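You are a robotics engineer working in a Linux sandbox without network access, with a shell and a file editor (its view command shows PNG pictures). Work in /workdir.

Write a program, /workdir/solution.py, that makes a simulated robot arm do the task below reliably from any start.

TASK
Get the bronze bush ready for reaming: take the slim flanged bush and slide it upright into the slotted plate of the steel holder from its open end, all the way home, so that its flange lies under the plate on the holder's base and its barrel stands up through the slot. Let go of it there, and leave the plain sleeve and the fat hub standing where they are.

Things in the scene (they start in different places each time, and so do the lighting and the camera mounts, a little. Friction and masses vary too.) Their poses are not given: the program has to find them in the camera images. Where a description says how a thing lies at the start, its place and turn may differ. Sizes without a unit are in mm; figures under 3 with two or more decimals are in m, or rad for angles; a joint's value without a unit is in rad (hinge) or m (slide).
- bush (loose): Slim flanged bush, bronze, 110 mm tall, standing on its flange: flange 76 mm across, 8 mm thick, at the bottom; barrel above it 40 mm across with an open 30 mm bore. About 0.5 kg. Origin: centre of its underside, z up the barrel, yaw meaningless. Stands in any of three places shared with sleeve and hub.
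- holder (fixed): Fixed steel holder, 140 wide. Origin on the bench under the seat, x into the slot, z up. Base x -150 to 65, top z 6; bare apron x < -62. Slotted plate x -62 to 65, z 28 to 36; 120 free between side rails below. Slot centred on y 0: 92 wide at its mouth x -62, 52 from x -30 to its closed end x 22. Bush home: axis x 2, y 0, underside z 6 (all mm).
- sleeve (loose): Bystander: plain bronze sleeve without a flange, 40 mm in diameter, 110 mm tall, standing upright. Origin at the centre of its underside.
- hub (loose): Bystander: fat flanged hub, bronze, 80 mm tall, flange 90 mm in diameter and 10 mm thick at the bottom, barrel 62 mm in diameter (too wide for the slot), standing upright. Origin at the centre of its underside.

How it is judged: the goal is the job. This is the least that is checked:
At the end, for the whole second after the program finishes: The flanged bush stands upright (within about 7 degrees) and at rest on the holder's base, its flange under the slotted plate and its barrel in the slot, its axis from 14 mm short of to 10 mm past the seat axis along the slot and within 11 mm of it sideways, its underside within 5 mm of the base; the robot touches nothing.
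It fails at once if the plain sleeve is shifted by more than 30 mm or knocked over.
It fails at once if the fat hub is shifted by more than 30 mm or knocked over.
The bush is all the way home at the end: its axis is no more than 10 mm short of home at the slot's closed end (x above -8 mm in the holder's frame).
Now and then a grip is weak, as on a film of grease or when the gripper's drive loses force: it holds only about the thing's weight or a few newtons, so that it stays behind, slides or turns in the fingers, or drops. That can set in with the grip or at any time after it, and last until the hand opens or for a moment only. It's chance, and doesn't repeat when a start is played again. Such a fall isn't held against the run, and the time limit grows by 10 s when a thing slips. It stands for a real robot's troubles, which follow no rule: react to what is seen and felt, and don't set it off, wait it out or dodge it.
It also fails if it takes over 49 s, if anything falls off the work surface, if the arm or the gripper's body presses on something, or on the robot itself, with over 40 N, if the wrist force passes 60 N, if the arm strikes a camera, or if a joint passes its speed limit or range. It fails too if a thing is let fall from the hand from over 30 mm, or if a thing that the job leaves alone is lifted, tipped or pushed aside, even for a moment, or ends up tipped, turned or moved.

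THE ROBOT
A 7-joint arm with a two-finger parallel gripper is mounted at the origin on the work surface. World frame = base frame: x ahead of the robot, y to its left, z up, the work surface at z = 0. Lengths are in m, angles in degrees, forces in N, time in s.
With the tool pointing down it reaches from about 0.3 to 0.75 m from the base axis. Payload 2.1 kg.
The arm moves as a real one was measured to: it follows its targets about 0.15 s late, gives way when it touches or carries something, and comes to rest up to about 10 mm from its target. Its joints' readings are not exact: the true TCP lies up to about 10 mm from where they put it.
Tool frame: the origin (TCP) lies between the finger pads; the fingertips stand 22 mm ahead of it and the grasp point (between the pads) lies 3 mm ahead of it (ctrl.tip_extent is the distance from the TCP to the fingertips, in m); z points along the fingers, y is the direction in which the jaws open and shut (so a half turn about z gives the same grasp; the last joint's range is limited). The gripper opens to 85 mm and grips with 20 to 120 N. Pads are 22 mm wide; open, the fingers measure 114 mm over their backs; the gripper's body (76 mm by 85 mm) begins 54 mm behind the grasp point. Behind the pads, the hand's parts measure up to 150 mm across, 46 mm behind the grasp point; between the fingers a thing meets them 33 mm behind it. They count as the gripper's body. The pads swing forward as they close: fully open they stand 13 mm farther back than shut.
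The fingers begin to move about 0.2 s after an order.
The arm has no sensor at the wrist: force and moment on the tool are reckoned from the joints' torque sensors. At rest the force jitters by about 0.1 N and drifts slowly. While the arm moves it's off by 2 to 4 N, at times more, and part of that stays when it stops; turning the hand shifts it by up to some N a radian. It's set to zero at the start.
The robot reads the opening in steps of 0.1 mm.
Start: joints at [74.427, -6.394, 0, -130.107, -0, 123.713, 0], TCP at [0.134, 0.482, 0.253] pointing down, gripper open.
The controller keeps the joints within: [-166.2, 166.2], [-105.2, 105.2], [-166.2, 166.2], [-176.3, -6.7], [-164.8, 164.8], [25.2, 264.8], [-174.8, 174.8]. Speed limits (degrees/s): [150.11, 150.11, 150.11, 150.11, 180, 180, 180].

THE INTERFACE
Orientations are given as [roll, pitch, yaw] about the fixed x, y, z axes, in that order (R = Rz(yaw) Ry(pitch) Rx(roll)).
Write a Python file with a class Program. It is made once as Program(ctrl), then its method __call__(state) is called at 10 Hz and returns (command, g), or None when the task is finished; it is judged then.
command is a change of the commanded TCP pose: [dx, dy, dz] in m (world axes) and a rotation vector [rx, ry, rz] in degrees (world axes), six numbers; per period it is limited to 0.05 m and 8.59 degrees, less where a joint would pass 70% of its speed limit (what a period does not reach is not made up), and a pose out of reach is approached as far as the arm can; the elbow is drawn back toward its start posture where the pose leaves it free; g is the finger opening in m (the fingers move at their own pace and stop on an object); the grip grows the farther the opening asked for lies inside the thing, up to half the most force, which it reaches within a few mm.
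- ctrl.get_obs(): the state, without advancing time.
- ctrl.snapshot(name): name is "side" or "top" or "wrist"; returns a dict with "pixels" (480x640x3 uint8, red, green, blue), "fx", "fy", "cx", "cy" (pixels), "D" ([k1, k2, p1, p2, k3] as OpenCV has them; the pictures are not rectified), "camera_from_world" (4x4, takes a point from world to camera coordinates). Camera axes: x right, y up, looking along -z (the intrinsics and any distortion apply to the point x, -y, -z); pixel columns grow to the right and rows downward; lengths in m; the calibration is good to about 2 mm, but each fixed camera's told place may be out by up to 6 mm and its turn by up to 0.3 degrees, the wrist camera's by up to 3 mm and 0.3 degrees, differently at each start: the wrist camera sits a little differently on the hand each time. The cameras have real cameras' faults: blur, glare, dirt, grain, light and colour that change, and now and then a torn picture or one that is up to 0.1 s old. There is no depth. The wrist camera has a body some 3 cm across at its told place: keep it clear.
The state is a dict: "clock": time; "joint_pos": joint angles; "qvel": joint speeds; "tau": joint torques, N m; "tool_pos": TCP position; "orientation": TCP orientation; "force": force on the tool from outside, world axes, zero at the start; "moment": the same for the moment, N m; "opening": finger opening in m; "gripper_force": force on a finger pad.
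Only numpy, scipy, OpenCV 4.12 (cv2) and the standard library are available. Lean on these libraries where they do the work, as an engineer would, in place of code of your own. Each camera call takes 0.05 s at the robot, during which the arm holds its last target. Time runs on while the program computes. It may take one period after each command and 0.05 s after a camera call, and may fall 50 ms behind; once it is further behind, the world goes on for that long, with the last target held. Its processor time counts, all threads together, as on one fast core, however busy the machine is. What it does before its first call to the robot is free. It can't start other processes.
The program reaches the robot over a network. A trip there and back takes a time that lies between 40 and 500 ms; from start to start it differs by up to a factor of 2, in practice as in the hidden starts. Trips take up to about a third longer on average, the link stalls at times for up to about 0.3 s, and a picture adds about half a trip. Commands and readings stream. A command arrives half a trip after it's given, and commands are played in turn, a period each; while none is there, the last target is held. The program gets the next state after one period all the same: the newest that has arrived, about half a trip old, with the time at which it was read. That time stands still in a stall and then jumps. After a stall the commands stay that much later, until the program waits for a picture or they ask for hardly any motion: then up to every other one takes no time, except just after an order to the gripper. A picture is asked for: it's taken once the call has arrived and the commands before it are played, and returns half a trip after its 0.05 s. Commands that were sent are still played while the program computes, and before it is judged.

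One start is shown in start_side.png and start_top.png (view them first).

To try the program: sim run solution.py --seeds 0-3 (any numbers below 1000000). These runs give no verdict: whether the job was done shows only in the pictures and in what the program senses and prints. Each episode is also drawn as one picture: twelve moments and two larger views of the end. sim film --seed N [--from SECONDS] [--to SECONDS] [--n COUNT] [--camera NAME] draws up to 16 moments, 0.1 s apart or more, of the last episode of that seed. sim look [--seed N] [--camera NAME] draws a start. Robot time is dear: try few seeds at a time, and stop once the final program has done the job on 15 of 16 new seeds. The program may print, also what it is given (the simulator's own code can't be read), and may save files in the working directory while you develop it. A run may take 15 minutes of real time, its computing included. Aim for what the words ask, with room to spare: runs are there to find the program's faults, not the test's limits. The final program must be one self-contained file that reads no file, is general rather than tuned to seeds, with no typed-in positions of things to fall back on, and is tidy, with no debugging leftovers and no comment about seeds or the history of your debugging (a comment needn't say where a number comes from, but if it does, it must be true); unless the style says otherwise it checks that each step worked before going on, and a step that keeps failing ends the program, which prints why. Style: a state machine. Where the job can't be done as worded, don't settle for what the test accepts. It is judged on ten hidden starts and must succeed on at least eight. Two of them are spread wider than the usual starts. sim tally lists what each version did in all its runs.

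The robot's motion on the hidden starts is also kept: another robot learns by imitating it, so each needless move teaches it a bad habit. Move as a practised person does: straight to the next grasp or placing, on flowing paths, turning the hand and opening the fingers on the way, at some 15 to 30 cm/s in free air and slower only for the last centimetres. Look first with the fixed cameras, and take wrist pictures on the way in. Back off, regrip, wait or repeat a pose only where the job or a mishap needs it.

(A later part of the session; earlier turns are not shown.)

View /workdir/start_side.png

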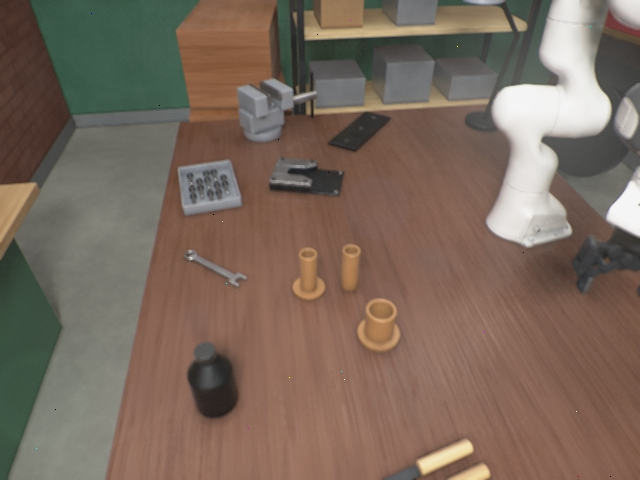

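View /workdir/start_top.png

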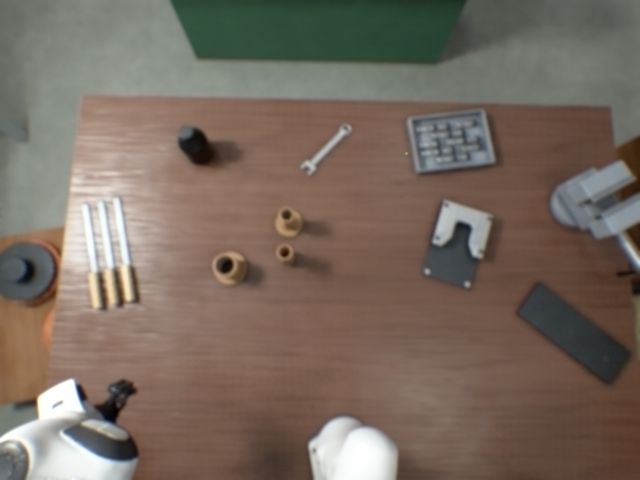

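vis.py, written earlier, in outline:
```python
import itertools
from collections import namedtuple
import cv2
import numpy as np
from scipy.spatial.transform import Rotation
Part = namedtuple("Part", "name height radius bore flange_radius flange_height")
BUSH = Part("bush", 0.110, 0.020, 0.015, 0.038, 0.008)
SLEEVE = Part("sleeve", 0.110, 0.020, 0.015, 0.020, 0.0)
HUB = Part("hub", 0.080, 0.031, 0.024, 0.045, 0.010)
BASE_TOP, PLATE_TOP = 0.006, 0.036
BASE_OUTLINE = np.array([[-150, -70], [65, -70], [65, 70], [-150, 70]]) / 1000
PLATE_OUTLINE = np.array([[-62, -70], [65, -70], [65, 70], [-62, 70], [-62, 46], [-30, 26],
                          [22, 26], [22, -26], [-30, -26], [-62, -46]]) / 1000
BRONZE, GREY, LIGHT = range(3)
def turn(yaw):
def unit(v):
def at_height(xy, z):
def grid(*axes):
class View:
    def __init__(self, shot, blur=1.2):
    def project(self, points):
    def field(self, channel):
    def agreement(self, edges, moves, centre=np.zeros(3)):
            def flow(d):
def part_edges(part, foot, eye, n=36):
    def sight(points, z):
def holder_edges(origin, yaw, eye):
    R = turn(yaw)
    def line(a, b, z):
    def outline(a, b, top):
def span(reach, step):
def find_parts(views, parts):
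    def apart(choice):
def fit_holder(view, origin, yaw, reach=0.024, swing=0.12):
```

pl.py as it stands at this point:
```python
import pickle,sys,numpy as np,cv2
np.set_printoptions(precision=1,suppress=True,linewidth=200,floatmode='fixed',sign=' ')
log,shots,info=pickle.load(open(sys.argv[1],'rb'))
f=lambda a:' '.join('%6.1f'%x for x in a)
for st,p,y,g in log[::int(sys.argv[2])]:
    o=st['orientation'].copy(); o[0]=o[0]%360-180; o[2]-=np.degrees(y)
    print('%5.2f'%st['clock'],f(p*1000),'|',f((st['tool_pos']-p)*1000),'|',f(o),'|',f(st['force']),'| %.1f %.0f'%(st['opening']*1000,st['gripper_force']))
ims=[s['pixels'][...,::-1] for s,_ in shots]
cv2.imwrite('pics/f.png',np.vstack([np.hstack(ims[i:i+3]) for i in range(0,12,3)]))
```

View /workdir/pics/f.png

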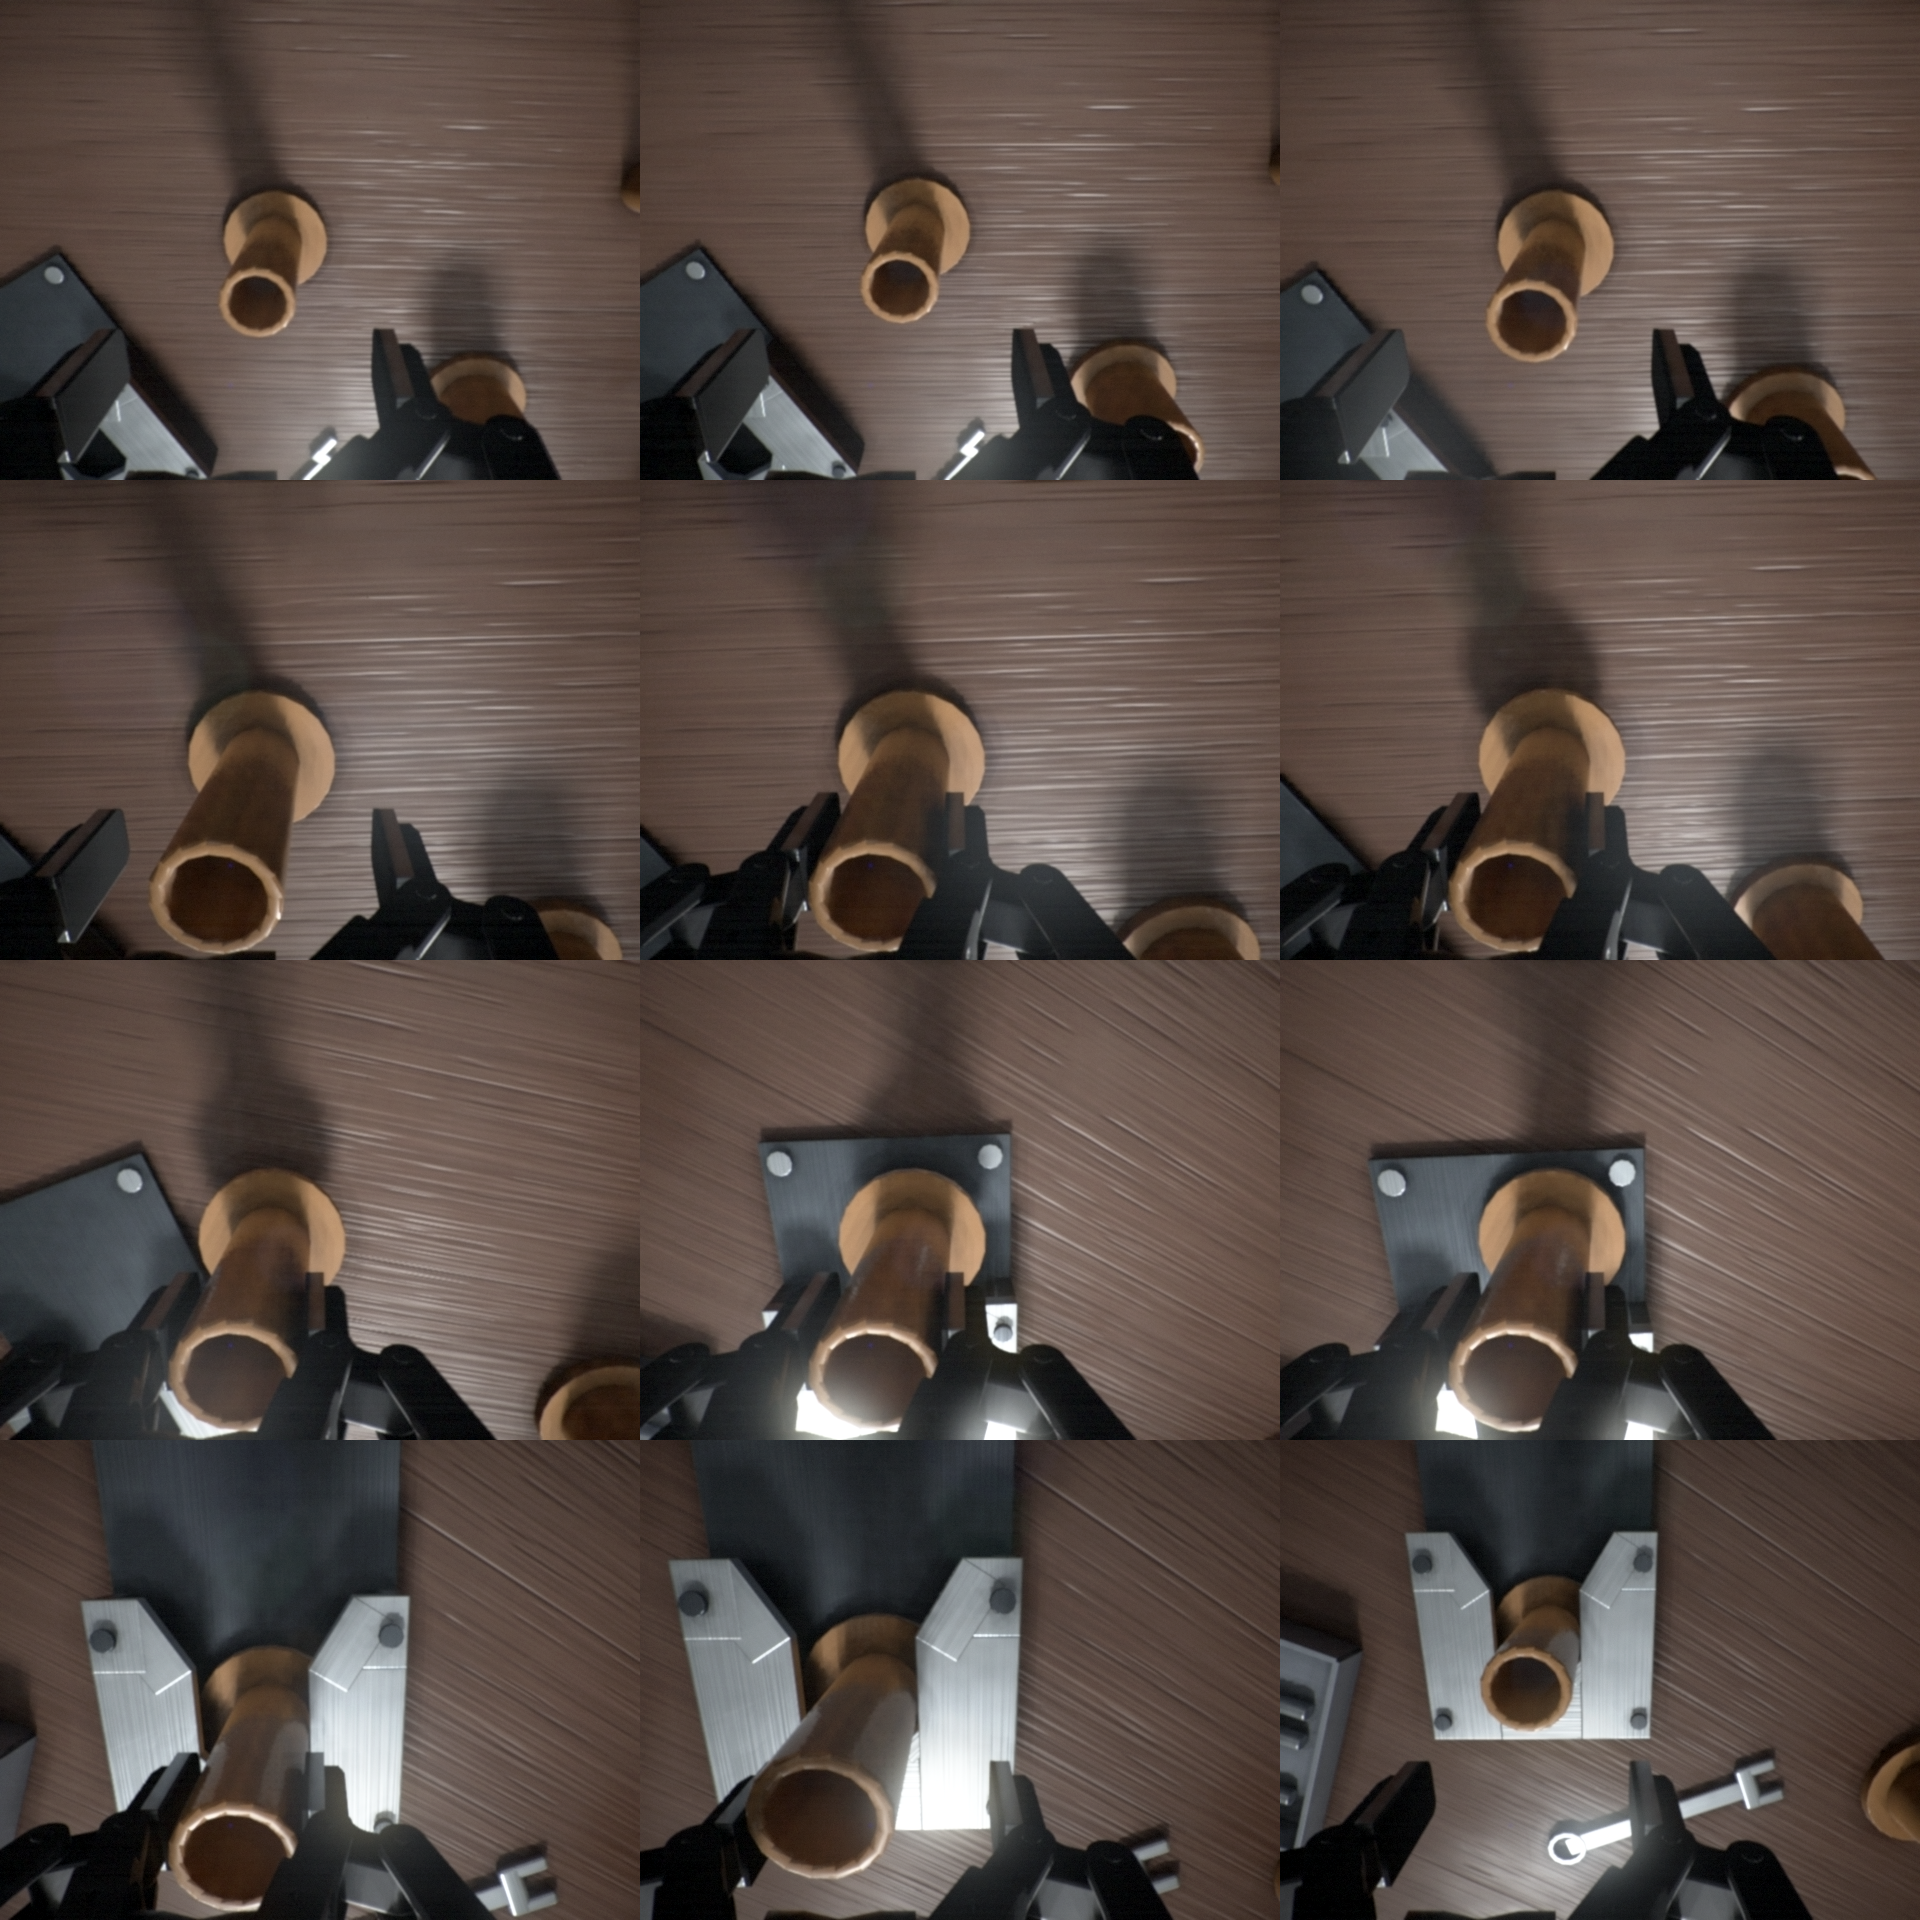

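```bash
cd /workdir; cat > tw.py <<'E'
from vis import *
import pickle,time,sys
np.set_printoptions(precision=1,suppress=True)
def draw(im,v,edges,k=1,col=(0,255,0)):
    for e in edges:
        for p in v.project(e[1]): cv2.circle(im,(int((p[0]+.5)*k),int((p[1]+.5)*k)),1,col,-1)
def fit_part(v,part,foot):
    for r,dr,h,dh in ((.03,.002,.012,.006),(.006,.001,.008,.002),(.001,.0003,.002,.0005)):
        m=grid(span(r,dr),span(r,dr),span(h,dh),[0]); s=v.agreement(part_edges(part,foot,v.eye,48),m); foot=foot+m[s.argmax(),:3]
    return foot,s.max()
for fn in ('data/p_488.pkl','data/p_468.pkl'):
    log,shots,(r,o,y)=pickle.load(open(fn,'rb')); ims=[]
    print(r[0][1]*1000,o*1000,np.degrees(y))
    for i,(s,st) in enumerate(shots):
        v=View(s,1.5); im=v.pixels[...,::-1].copy()
        T=np.linalg.inv(s['camera_from_world'])
        d=pickle.load(open('data/s0.pkl','rb')); T0=np.eye(4); T0[:3,:3]=Rotation.from_euler('xyz',d['state']['orientation'],degrees=True).as_matrix(); T0[:3,3]=d['state']['tool_pos']
        tool=(T@d['wrist']['camera_from_world']@T0)[:3,3]
        t=time.process_time()
        f,sc=fit_part(v,BUSH,at_height(r[0][1],0.) if i<5 else tool-[0,0,.094] if i<10 else f); t=time.process_time()-t
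        draw(im,v,part_edges(BUSH,f,v.eye,48))
        print(i,'tool',tool*1000,(st['tool_pos']-tool)*1000,'bush',f*1000,(f-tool)*1000,'%.2f t%.2f'%(sc,t),end=' ')
        if i>5:
            o2,y2,s2=max((fit_holder(v,o+[0,0,z],y,.03,.06) for z in span(.012,.002)),key=lambda a:a[2]); draw(im,v,holder_edges(o2,y2,v.eye),col=(0,0,255))
            print('holder',o2*1000,'%.1f %.2f'%(np.degrees(y2),s2),turn(y2).T@(f-o2)*1000,end='')
        print(); ims.append(im)
cv2.imwrite('pics/f.png',np.vstack([np.hstack(ims[i:i+3]) for i in range(0,12,3)]))
E
python3 tw.py; python3 pl.py data/p_468.pkl 3 | tail -55
```

View /workdir/pics/f.png

```text
[488.  48.] [662.5 -93.    0. ] 30.687549354156985
0 tool [477.9  49.1 192. ] [ 3.  -3.2 -0.9] bush [501.3  38.   -3. ] [  23.4  -11.1 -195. ] 0.81 t0.07 
1 tool [487.5  47.6 190.2] [ 0.  -0.1  0. ] bush [500.7  37.3  -2.5] [  13.2  -10.3 -192.7] 0.82 t0.08 
2 tool [487.3  47.5 157.2] [ 0.6 -0.  -6. ] bush [500.1  38.3  -1. ] [  12.8   -9.2 -158.2] 0.81 t0.07 
3 tool [488.6  48.7  94.1] [-0.  0. -0.] bush [499.1  40.3   1. ] [ 10.5  -8.4 -93.1] 0.71 t0.06 
4 tool [489.4  48.8  94.4] [ 0. -0.  0.] bush [499.3  46.    1.5] [  9.9  -2.8 -92.9] 0.60 t0.06 
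5 tool [494.2  51.7 122.1] [-0.  0. -0.] bush [505.8  48.7  27.6] [ 11.6  -3.  -94.5] 0.56 t0.05 
6 tool [524.2 -44.  123.3] [ 1.9 -4.1 -0.5] bush [538.6 -45.   27.8] [ 14.4  -1.  -95.5] 0.49 t0.08 holder [ 673.8 -100.6   12. ] 33.8 0.21 [-81.5 121.4  15.8]
7 tool [ 569.3 -149.   124.2] [-0.   0.1 -0. ] bush [ 582.4 -146.3   28.7] [ 13.1   2.7 -95.5] 0.47 t0.06 holder [ 672.9 -107.3    6. ] 32.1 0.30 [-97.4  15.   22.7]
8 tool [ 565.3 -147.5  102.2] [ 0. -0.  0.] bush [ 574.6 -145.2    9.7] [  9.3   2.3 -92.5] 0.58 t0.07 holder [ 672.9 -106.4    6. ] 32.4 0.28 [-103.7   19.9    3.7]
9 tool [ 667.8 -102.1  103.2] [ 0.  0. -0.] bush [674.5 -99.8  13.2] [  6.7   2.3 -90. ] 0.40 t0.06 holder [ 674.5 -108.     8. ] 32.4 0.40 [4.4 6.9 5.2]
10 tool [673.8 -83.6  96.4] [ 0.  0. -0.] bush [ 672.2 -101.1   11.7] [ -1.5 -17.5 -84.7] 0.45 t0.08 holder [ 673.8 -109.4    8. ] 32.1 0.44 [3.1 7.9 3.7]
11 tool [683.5 -85.2 173.6] [-0.1  0.  -0. ] bush [ 672.2 -103.1   12.2] [ -11.3  -17.9 -161.4] 0.51 t0.06 holder [ 674.5 -111.    10. ] 32.1 0.55 [2.3 7.9 2.2]
[468. 184.] [ 544.2 -118.5    0. ] 18.96867596876452
0 tool [459.1 181.8 191.8] [ 2.7 -2.1 -0.7] bush [475.4 172.3  -3. ] [  16.3   -9.5 -194.8] 0.83 t0.06 
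1 tool [468.  183.5 190. ] [ 0.1 -0.1  0. ] bush [474.3 172.   -1.5] [   6.3  -11.5 -191.5] 0.85 t0.06 
2 tool [468.3 183.5 156.7] [ 0.5  0.1 -5.8] bush [473.4 173.    0.5] [   5.1  -10.5 -156.2] 0.81 t0.05 
3 tool [469.1 185.1  94.1] [-0.  0. -0.] bush [473.4 174.3   1. ] [  4.3 -10.8 -93.1] 0.70 t0.06 
4 tool [469.8 184.7  94.5] [ 0. -0. -0.] bush [472.9 184.7   1. ] [  3.1  -0.  -93.5] 0.59 t0.06 
5 tool [473.  188.8 121.1] [ 0.  0. -0.] bush [477.9 188.5  25.6] [  4.9  -0.3 -95.5] 0.55 t0.05 
6 tool [455.8  24.8 117.5] [-1.2 -6.7  0.1] bush [457.5  26.8  26. ] [  1.7   2.  -91.5] 0.59 t0.06 holder [ 550.  -126.1    4. ] 20.3 0.16 [-33.6 175.5  22. ]
7 tool [ 442.  -155.7  124.5] [-0.   0.  -0.1] bush [ 444.7 -153.7   31. ] [  2.7   2.  -93.5] 0.59 t0.06 holder [ 542.8 -125.9    4. ] 20.7 0.28 [-101.6    8.6   27. ]
8 tool [ 442.9 -157.4  101.4] [ 0. -0.  0.] bush [ 445.6 -155.7    7.9] [  2.7   1.7 -93.5] 0.62 t0.06 holder [ 542.8 -125.2    4. ] 20.7 0.27 [-101.8    5.8    3.9]
9 tool [ 547.3 -124.7  102.7] [ 0. -0. -0.] bush [ 549.7 -123.7    9.7] [  2.4   1.  -93. ] 0.46 t0.06 holder [ 544.2 -128.2    6. ] 20.7 0.40 [6.7 2.3 3.7]
10 tool [ 558.1 -119.3   95.1] [ 0. -0. -0.] bush [ 544.4 -121.3    9.7] [-13.7  -2.  -85.3] 0.44 t0.08 holder [ 543.5 -128.2    6. ] 20.7 0.41 [3.3 6.1 3.7]
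11 tool [ 566.8 -121.6  172.5] [-0.1  0.  -0. ] bush [ 544.7 -124.     9.2] [ -22.    -2.4 -163.2] 0.55 t0.06 holder [ 543.5 -130.5    8. ] 20.3 0.47 [3.4 5.7 1.2]
 4.60  472.6  187.2  152.4 |   -4.5   -3.7   29.8 |   -1.0    0.6    0.8 |   -1.8   -1.8    1.7 | 85.0 0
 5.03  472.6  187.2  140.8 |   -3.1   -3.4    7.5 |   -1.3    0.8    0.4 |   -3.3   -2.1   -0.1 | 85.0 0
 5.33  472.6  187.2  111.8 |   -3.4   -3.3   32.0 |   -1.1    0.7    0.3 |   -2.4   -2.6   -0.1 | 85.0 0
 5.62  472.6  187.2   94.4 |   -5.0   -3.8   19.3 |   -1.3    0.8    0.0 |   -3.8   -1.5    0.6 | 85.0 0
 5.93  472.6  187.2   94.4 |   -3.5   -3.3   -0.0 |   -1.3    0.7   -0.1 |   -3.2   -2.0   -2.4 | 85.0 0
 6.23  471.0  187.1   95.1 |   -1.5   -2.8   -0.8 |   -1.2    0.7   -0.2 |   -2.9   -1.7   -1.7 | 85.0 0
 6.53  471.0  187.1   95.1 |   -1.8   -2.2   -0.9 |   -1.1    0.7   -0.1 |   -2.2   -2.3   -1.9 | 85.0 0
 6.96  471.0  187.1   95.1 |   -1.9   -1.9   -1.0 |   -0.9    0.8   -0.2 |   -2.4   -2.5   -1.8 | 85.0 0
 7.25  471.0  187.1   95.1 |   -2.0   -1.7   -1.1 |   -0.9    0.8   -0.2 |   -2.4   -2.5   -2.4 | 65.8 0
 7.56  471.0  187.1   95.1 |   -1.2   -2.4   -0.5 |   -0.8    0.7   -0.3 |   -2.0   -3.5    1.4 | 39.2 62
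 7.85  471.0  187.1   95.1 |   -1.2   -2.4   -0.6 |   -0.7    0.7   -0.3 |   -2.3   -3.3    2.7 | 39.2 62
 8.28  471.0  187.1  104.2 |   -1.2   -2.4   -9.7 |   -0.6    0.8   -0.4 |   -2.8   -3.5    3.0 | 39.2 62
 8.57  471.0  187.1  127.5 |   -1.1   -1.5  -32.3 |   -0.6    0.7   -0.3 |   -3.2   -1.3   -8.4 | 39.2 61
 8.88  471.0  187.1  130.1 |    3.7    2.3  -15.4 |    0.1   -0.4   -0.2 |   -0.6   -1.4   -8.2 | 39.2 61
 9.18  471.0  187.1  130.1 |    2.1    1.7   -8.9 |    0.1   -0.2   -0.2 |   -2.3   -2.0   -6.9 | 39.2 61
 9.59  467.7  150.2  129.5 |    5.3   38.1   -8.6 |    0.1   -0.1   -2.3 |   -2.4   -1.8   -6.9 | 39.2 61
 9.89  461.0   76.5  128.4 |   11.1   76.9  -12.7 |   -0.2    0.8   -5.6 |   -1.8    0.5   -6.6 | 39.2 61
10.19  456.1   21.2  127.6 |    8.5   54.5  -11.1 |   -0.1    1.7   -5.5 |   -2.4   -1.7   -7.7 | 39.2 61
10.62  454.0   -1.3  127.3 |   -0.1   17.1   -9.5 |    0.4    2.0   -2.7 |   -2.3   -1.8   -7.6 | 39.2 61
10.93  447.9  -68.9  126.3 |    5.1   71.3   -9.5 |    0.5    1.9   -5.0 |   -2.0    1.2   -8.2 | 39.2 61
11.22  441.8 -136.5  125.3 |   -0.7   76.9  -11.1 |    1.6    2.5   -5.5 |   -8.6   12.1   -6.3 | 39.1 63
11.52  440.2 -154.2  125.0 |   -6.8   17.8   -5.3 |    1.0    0.9   -3.3 |   -1.5   -5.9   -7.4 | 39.1 62
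11.82  440.2 -154.2  125.0 |   -6.6    3.2   -3.6 |    0.8    0.6   -1.3 |   -2.6   -1.6   -7.4 | 39.1 62
12.12  446.4 -160.2  129.8 |  -12.1   11.2   -9.4 |    0.9    0.7   -1.0 |   -2.9   -2.8   -8.0 | 39.1 62
12.42  446.4 -160.2  129.8 |   -4.1    3.3   -3.5 |    0.3   -0.0   -1.0 |   -2.5   -2.1   -6.4 | 39.1 62
12.94  446.4 -160.2  120.8 |   -4.5    4.2    3.5 |    0.4    0.2   -1.0 |   -2.1   -3.3   -5.4 | 39.1 62
13.23  446.4 -160.2  111.8 |   -7.4    4.9    5.4 |    0.8    0.9   -0.9 |   -2.5   -3.8   -7.8 | 39.1 62
13.53  446.4 -160.2  102.8 |   -7.4    4.3    5.2 |    0.7    1.1   -0.8 |   -2.2   -2.4   -6.9 | 39.1 62
13.84  446.4 -160.2   93.8 |   -6.1    3.9    7.8 |    0.5    1.1   -0.7 |   -2.2   -2.5   -4.3 | 39.1 62
14.14  446.4 -160.2   87.8 |   -5.3    3.8   13.5 |    0.5    0.9   -0.8 |   -4.0   -1.0    5.2 | 39.1 63
14.43  446.4 -160.2   87.8 |   -4.1    3.5   13.3 |    0.4    0.7   -0.8 |   -3.9   -1.0    9.5 | 39.2 63
14.73  446.4 -160.2   92.7 |   -4.0    3.4    8.3 |    0.4    0.6   -0.8 |   -4.2   -1.3   10.5 | 39.2 63
15.03  446.4 -160.2  101.8 |   -3.8    3.3   -0.7 |    0.4    0.6   -0.8 |   -4.3   -1.3    9.0 | 39.2 63
15.34  446.4 -160.2  101.8 |   -3.5    2.9   -0.4 |    0.4    0.5   -0.9 |   -2.8   -1.8    0.5 | 39.1 63
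15.82  453.9 -157.6  101.8 |  -11.0    0.2   -0.3 |    0.5    0.5   -0.9 |   -2.5   -1.7    1.1 | 39.1 63
16.12  465.3 -153.7  101.8 |  -18.2   -0.5   -0.1 |    0.4    0.4   -0.4 |   -3.1   -2.4   -4.5 | 39.1 62
16.42  476.6 -149.8  101.8 |  -17.1   -1.1   -0.1 |    0.1    0.0    0.4 |   -3.6   -2.7   -2.3 | 39.1 62
16.73  488.0 -145.9  101.8 |  -16.1   -2.1    0.0 |   -0.1   -0.3    0.6 |   -3.6   -3.3   -3.0 | 39.1 62
17.02  499.3 -142.0  101.8 |  -15.4   -2.9    0.2 |   -0.3   -0.7    0.5 |   -3.4   -3.4   -2.3 | 39.1 62
17.32  510.7 -138.1  101.8 |  -15.1   -3.5    0.3 |   -0.3   -0.9    0.5 |   -3.5   -3.5   -2.6 | 39.1 62
17.62  522.0 -134.2  101.8 |  -16.4   -4.2    0.5 |   -0.2   -1.0    0.4 |   -3.6   -2.4   -1.3 | 39.1 62
17.91  533.4 -130.3  101.8 |  -16.6   -4.2    0.6 |   -0.2   -1.0    0.4 |   -5.1   -2.7   -1.6 | 39.1 62
18.22  544.7 -126.4  101.8 |  -16.3   -3.9    0.7 |   -0.1   -1.1    0.4 |   -3.6   -2.4   -1.6 | 39.1 62
18.52  556.1 -122.5  101.8 |  -16.0   -3.6    0.8 |   -0.0   -1.1    0.4 |   -2.8   -2.4   -1.9 | 39.1 62
18.82  567.4 -118.6  101.8 |  -23.2   -6.4    0.5 |    0.3   -0.2    0.4 |   -8.8   -3.6    0.1 | 39.1 62
19.12  571.2 -117.3  101.8 |  -24.8   -7.4    0.7 |    0.5    1.0    0.4 |  -14.8   -8.2    2.3 | 39.1 63
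19.43  571.2 -117.3  101.8 |  -23.9   -7.4    1.0 |    0.7    1.8    0.4 |  -14.6   -7.8    1.9 | 39.1 63
19.88  566.3 -119.0   96.6 |  -19.0   -5.7    6.1 |    0.7    1.8    0.4 |  -14.8   -7.9    2.5 | 39.1 63
20.18  563.6 -119.9   93.8 |  -16.6   -4.8    8.7 |    0.7    1.8    0.4 |  -14.8   -6.4    8.5 | 39.2 63
20.48  563.6 -119.9   93.8 |  -16.1   -4.6    8.0 |    0.7    1.7    0.4 |   -4.0   -3.0   -0.9 | 43.8 1
20.77  563.6 -119.9   93.8 |   -6.7    0.9    0.5 |    0.2    0.9    0.8 |   -0.6   -2.4   -1.1 | 70.0 0
21.29  563.6 -119.9  106.3 |   -5.5    0.6  -11.2 |    0.2    0.8    0.8 |   -1.3   -2.2   -1.4 | 70.0 0
21.59  563.6 -119.9  148.5 |    1.4   -0.8  -46.9 |   -0.3    0.0    0.8 |   -1.3   -1.3   -1.9 | 70.0 0
21.89  563.6 -119.9  173.8 |    7.8   -2.5  -29.5 |   -0.9   -0.9    0.8 |   -0.5   -1.9   -1.8 | 70.0 0
22.19  563.6 -119.9  173.8 |    3.9   -1.8   -1.0 |   -0.9   -0.8    0.8 |   -1.5   -0.7   -0.8 | 70.0 0
```

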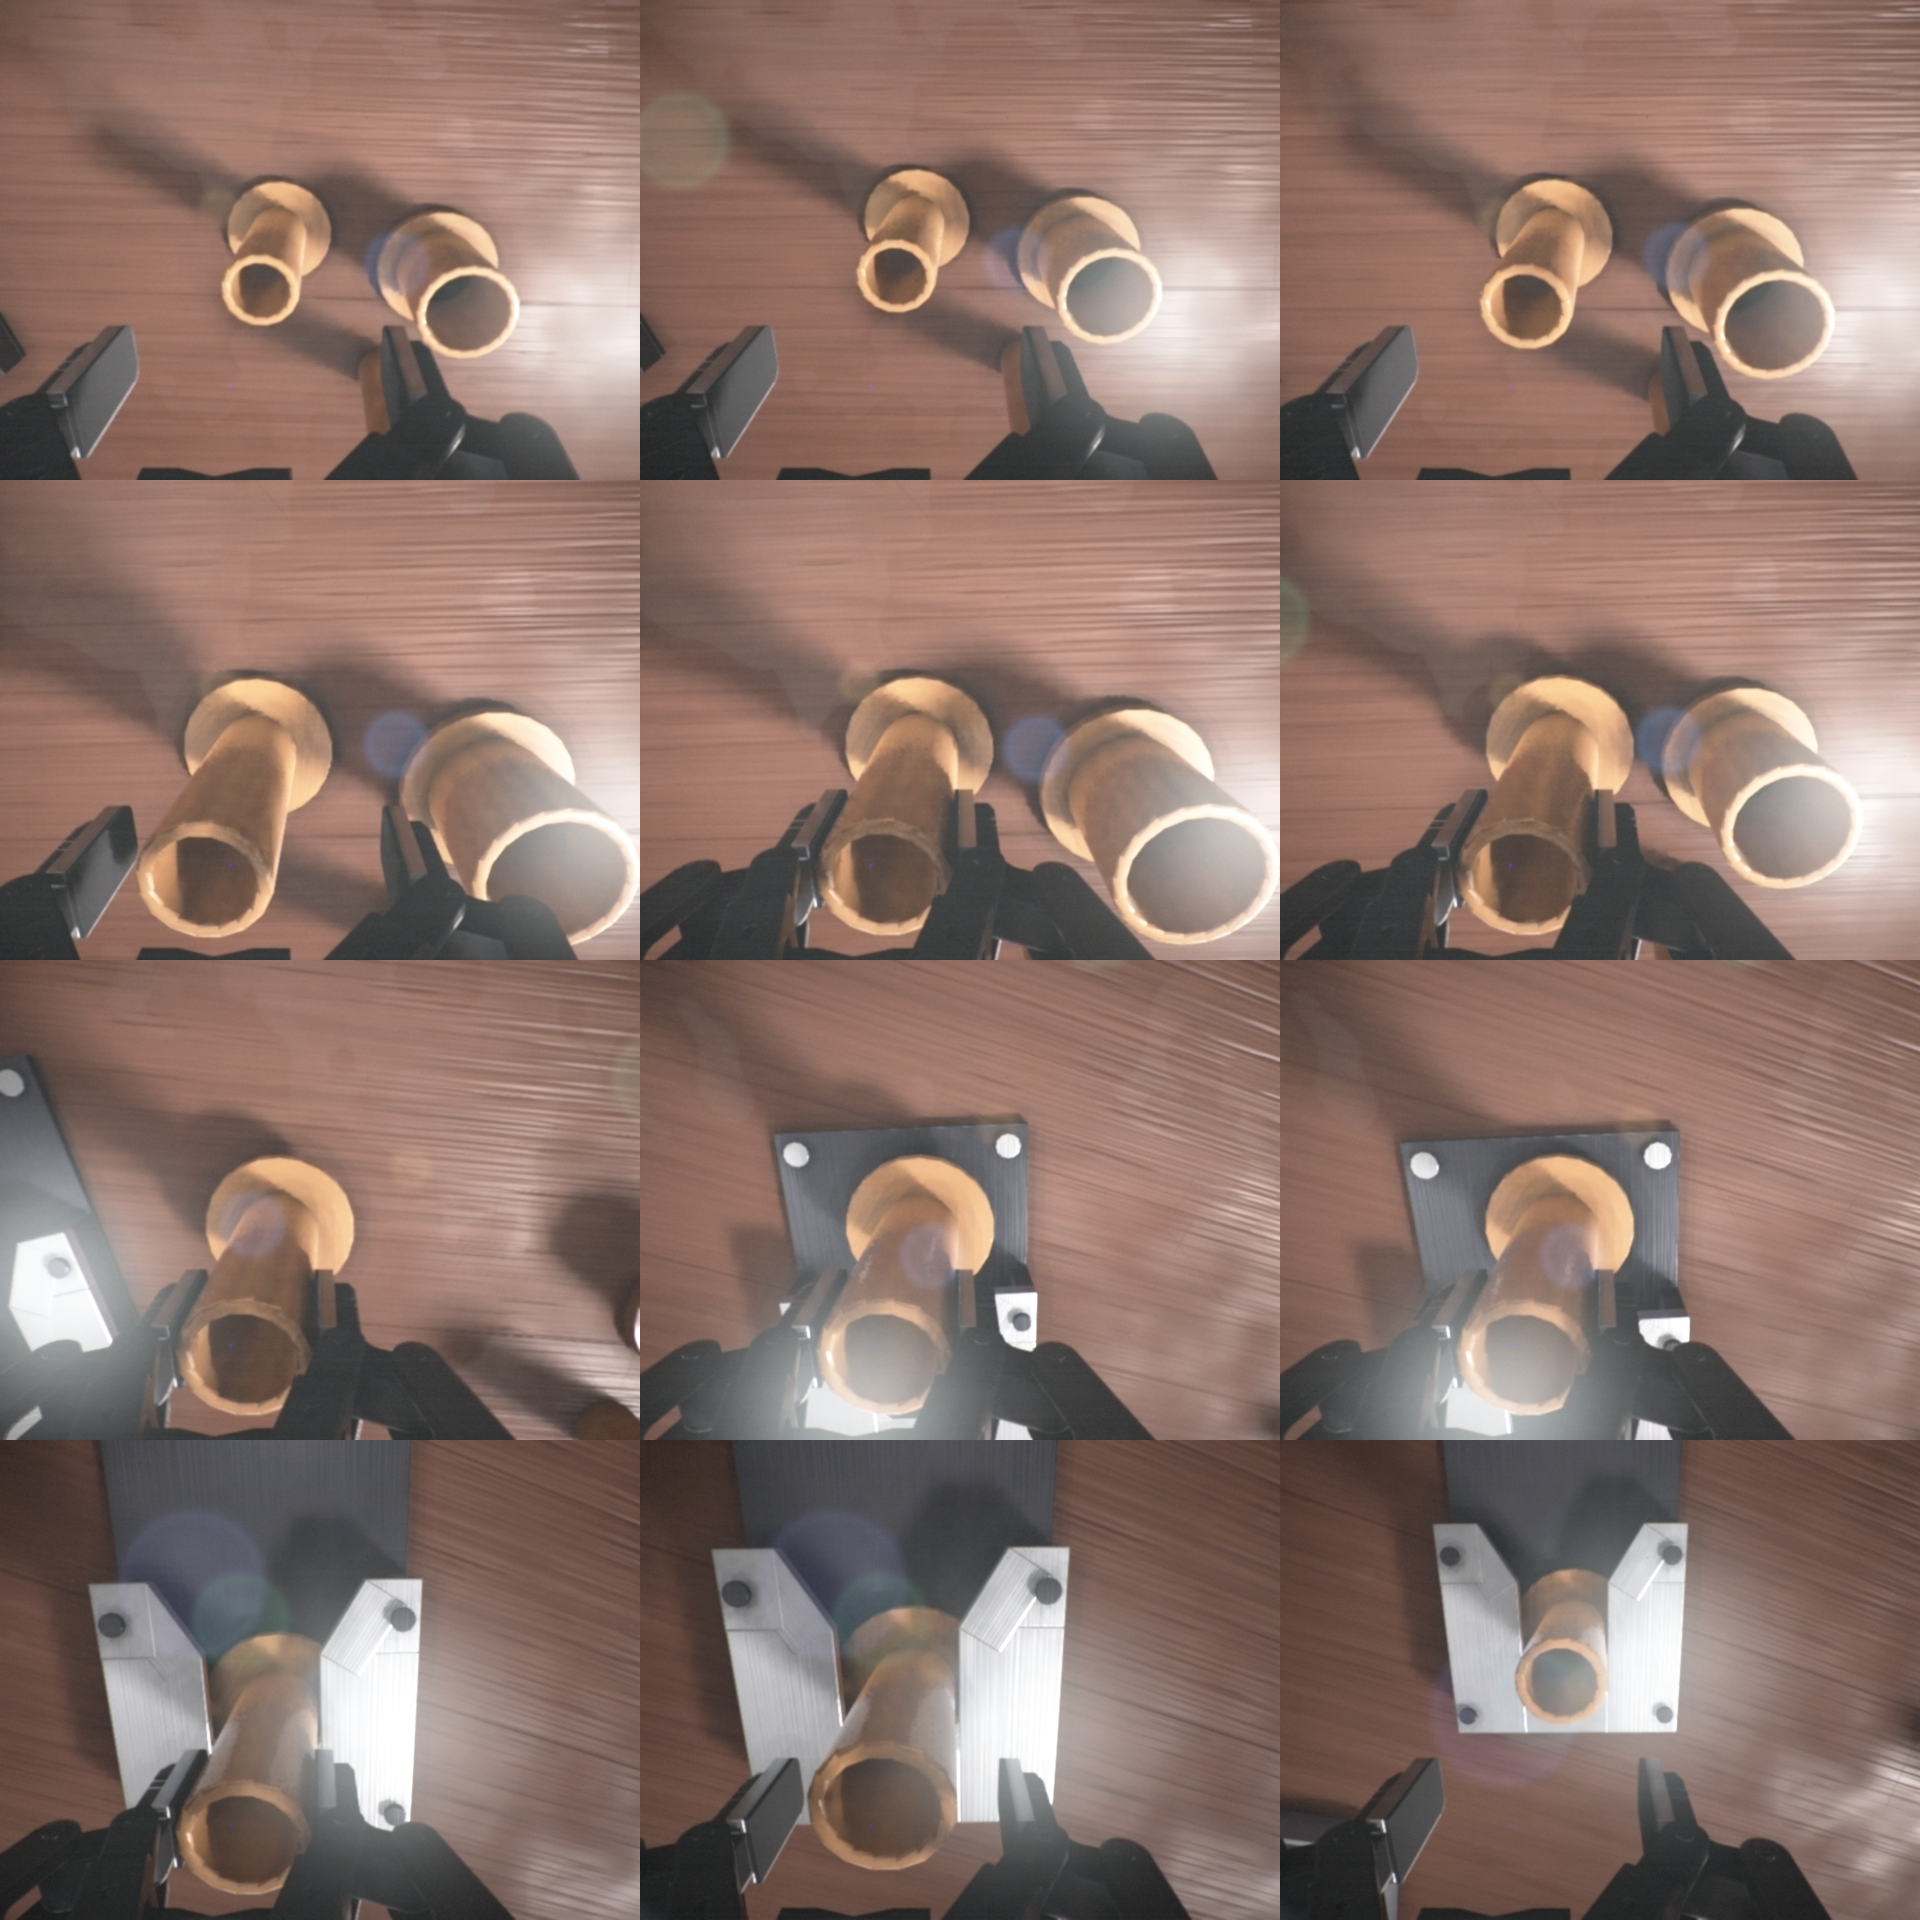

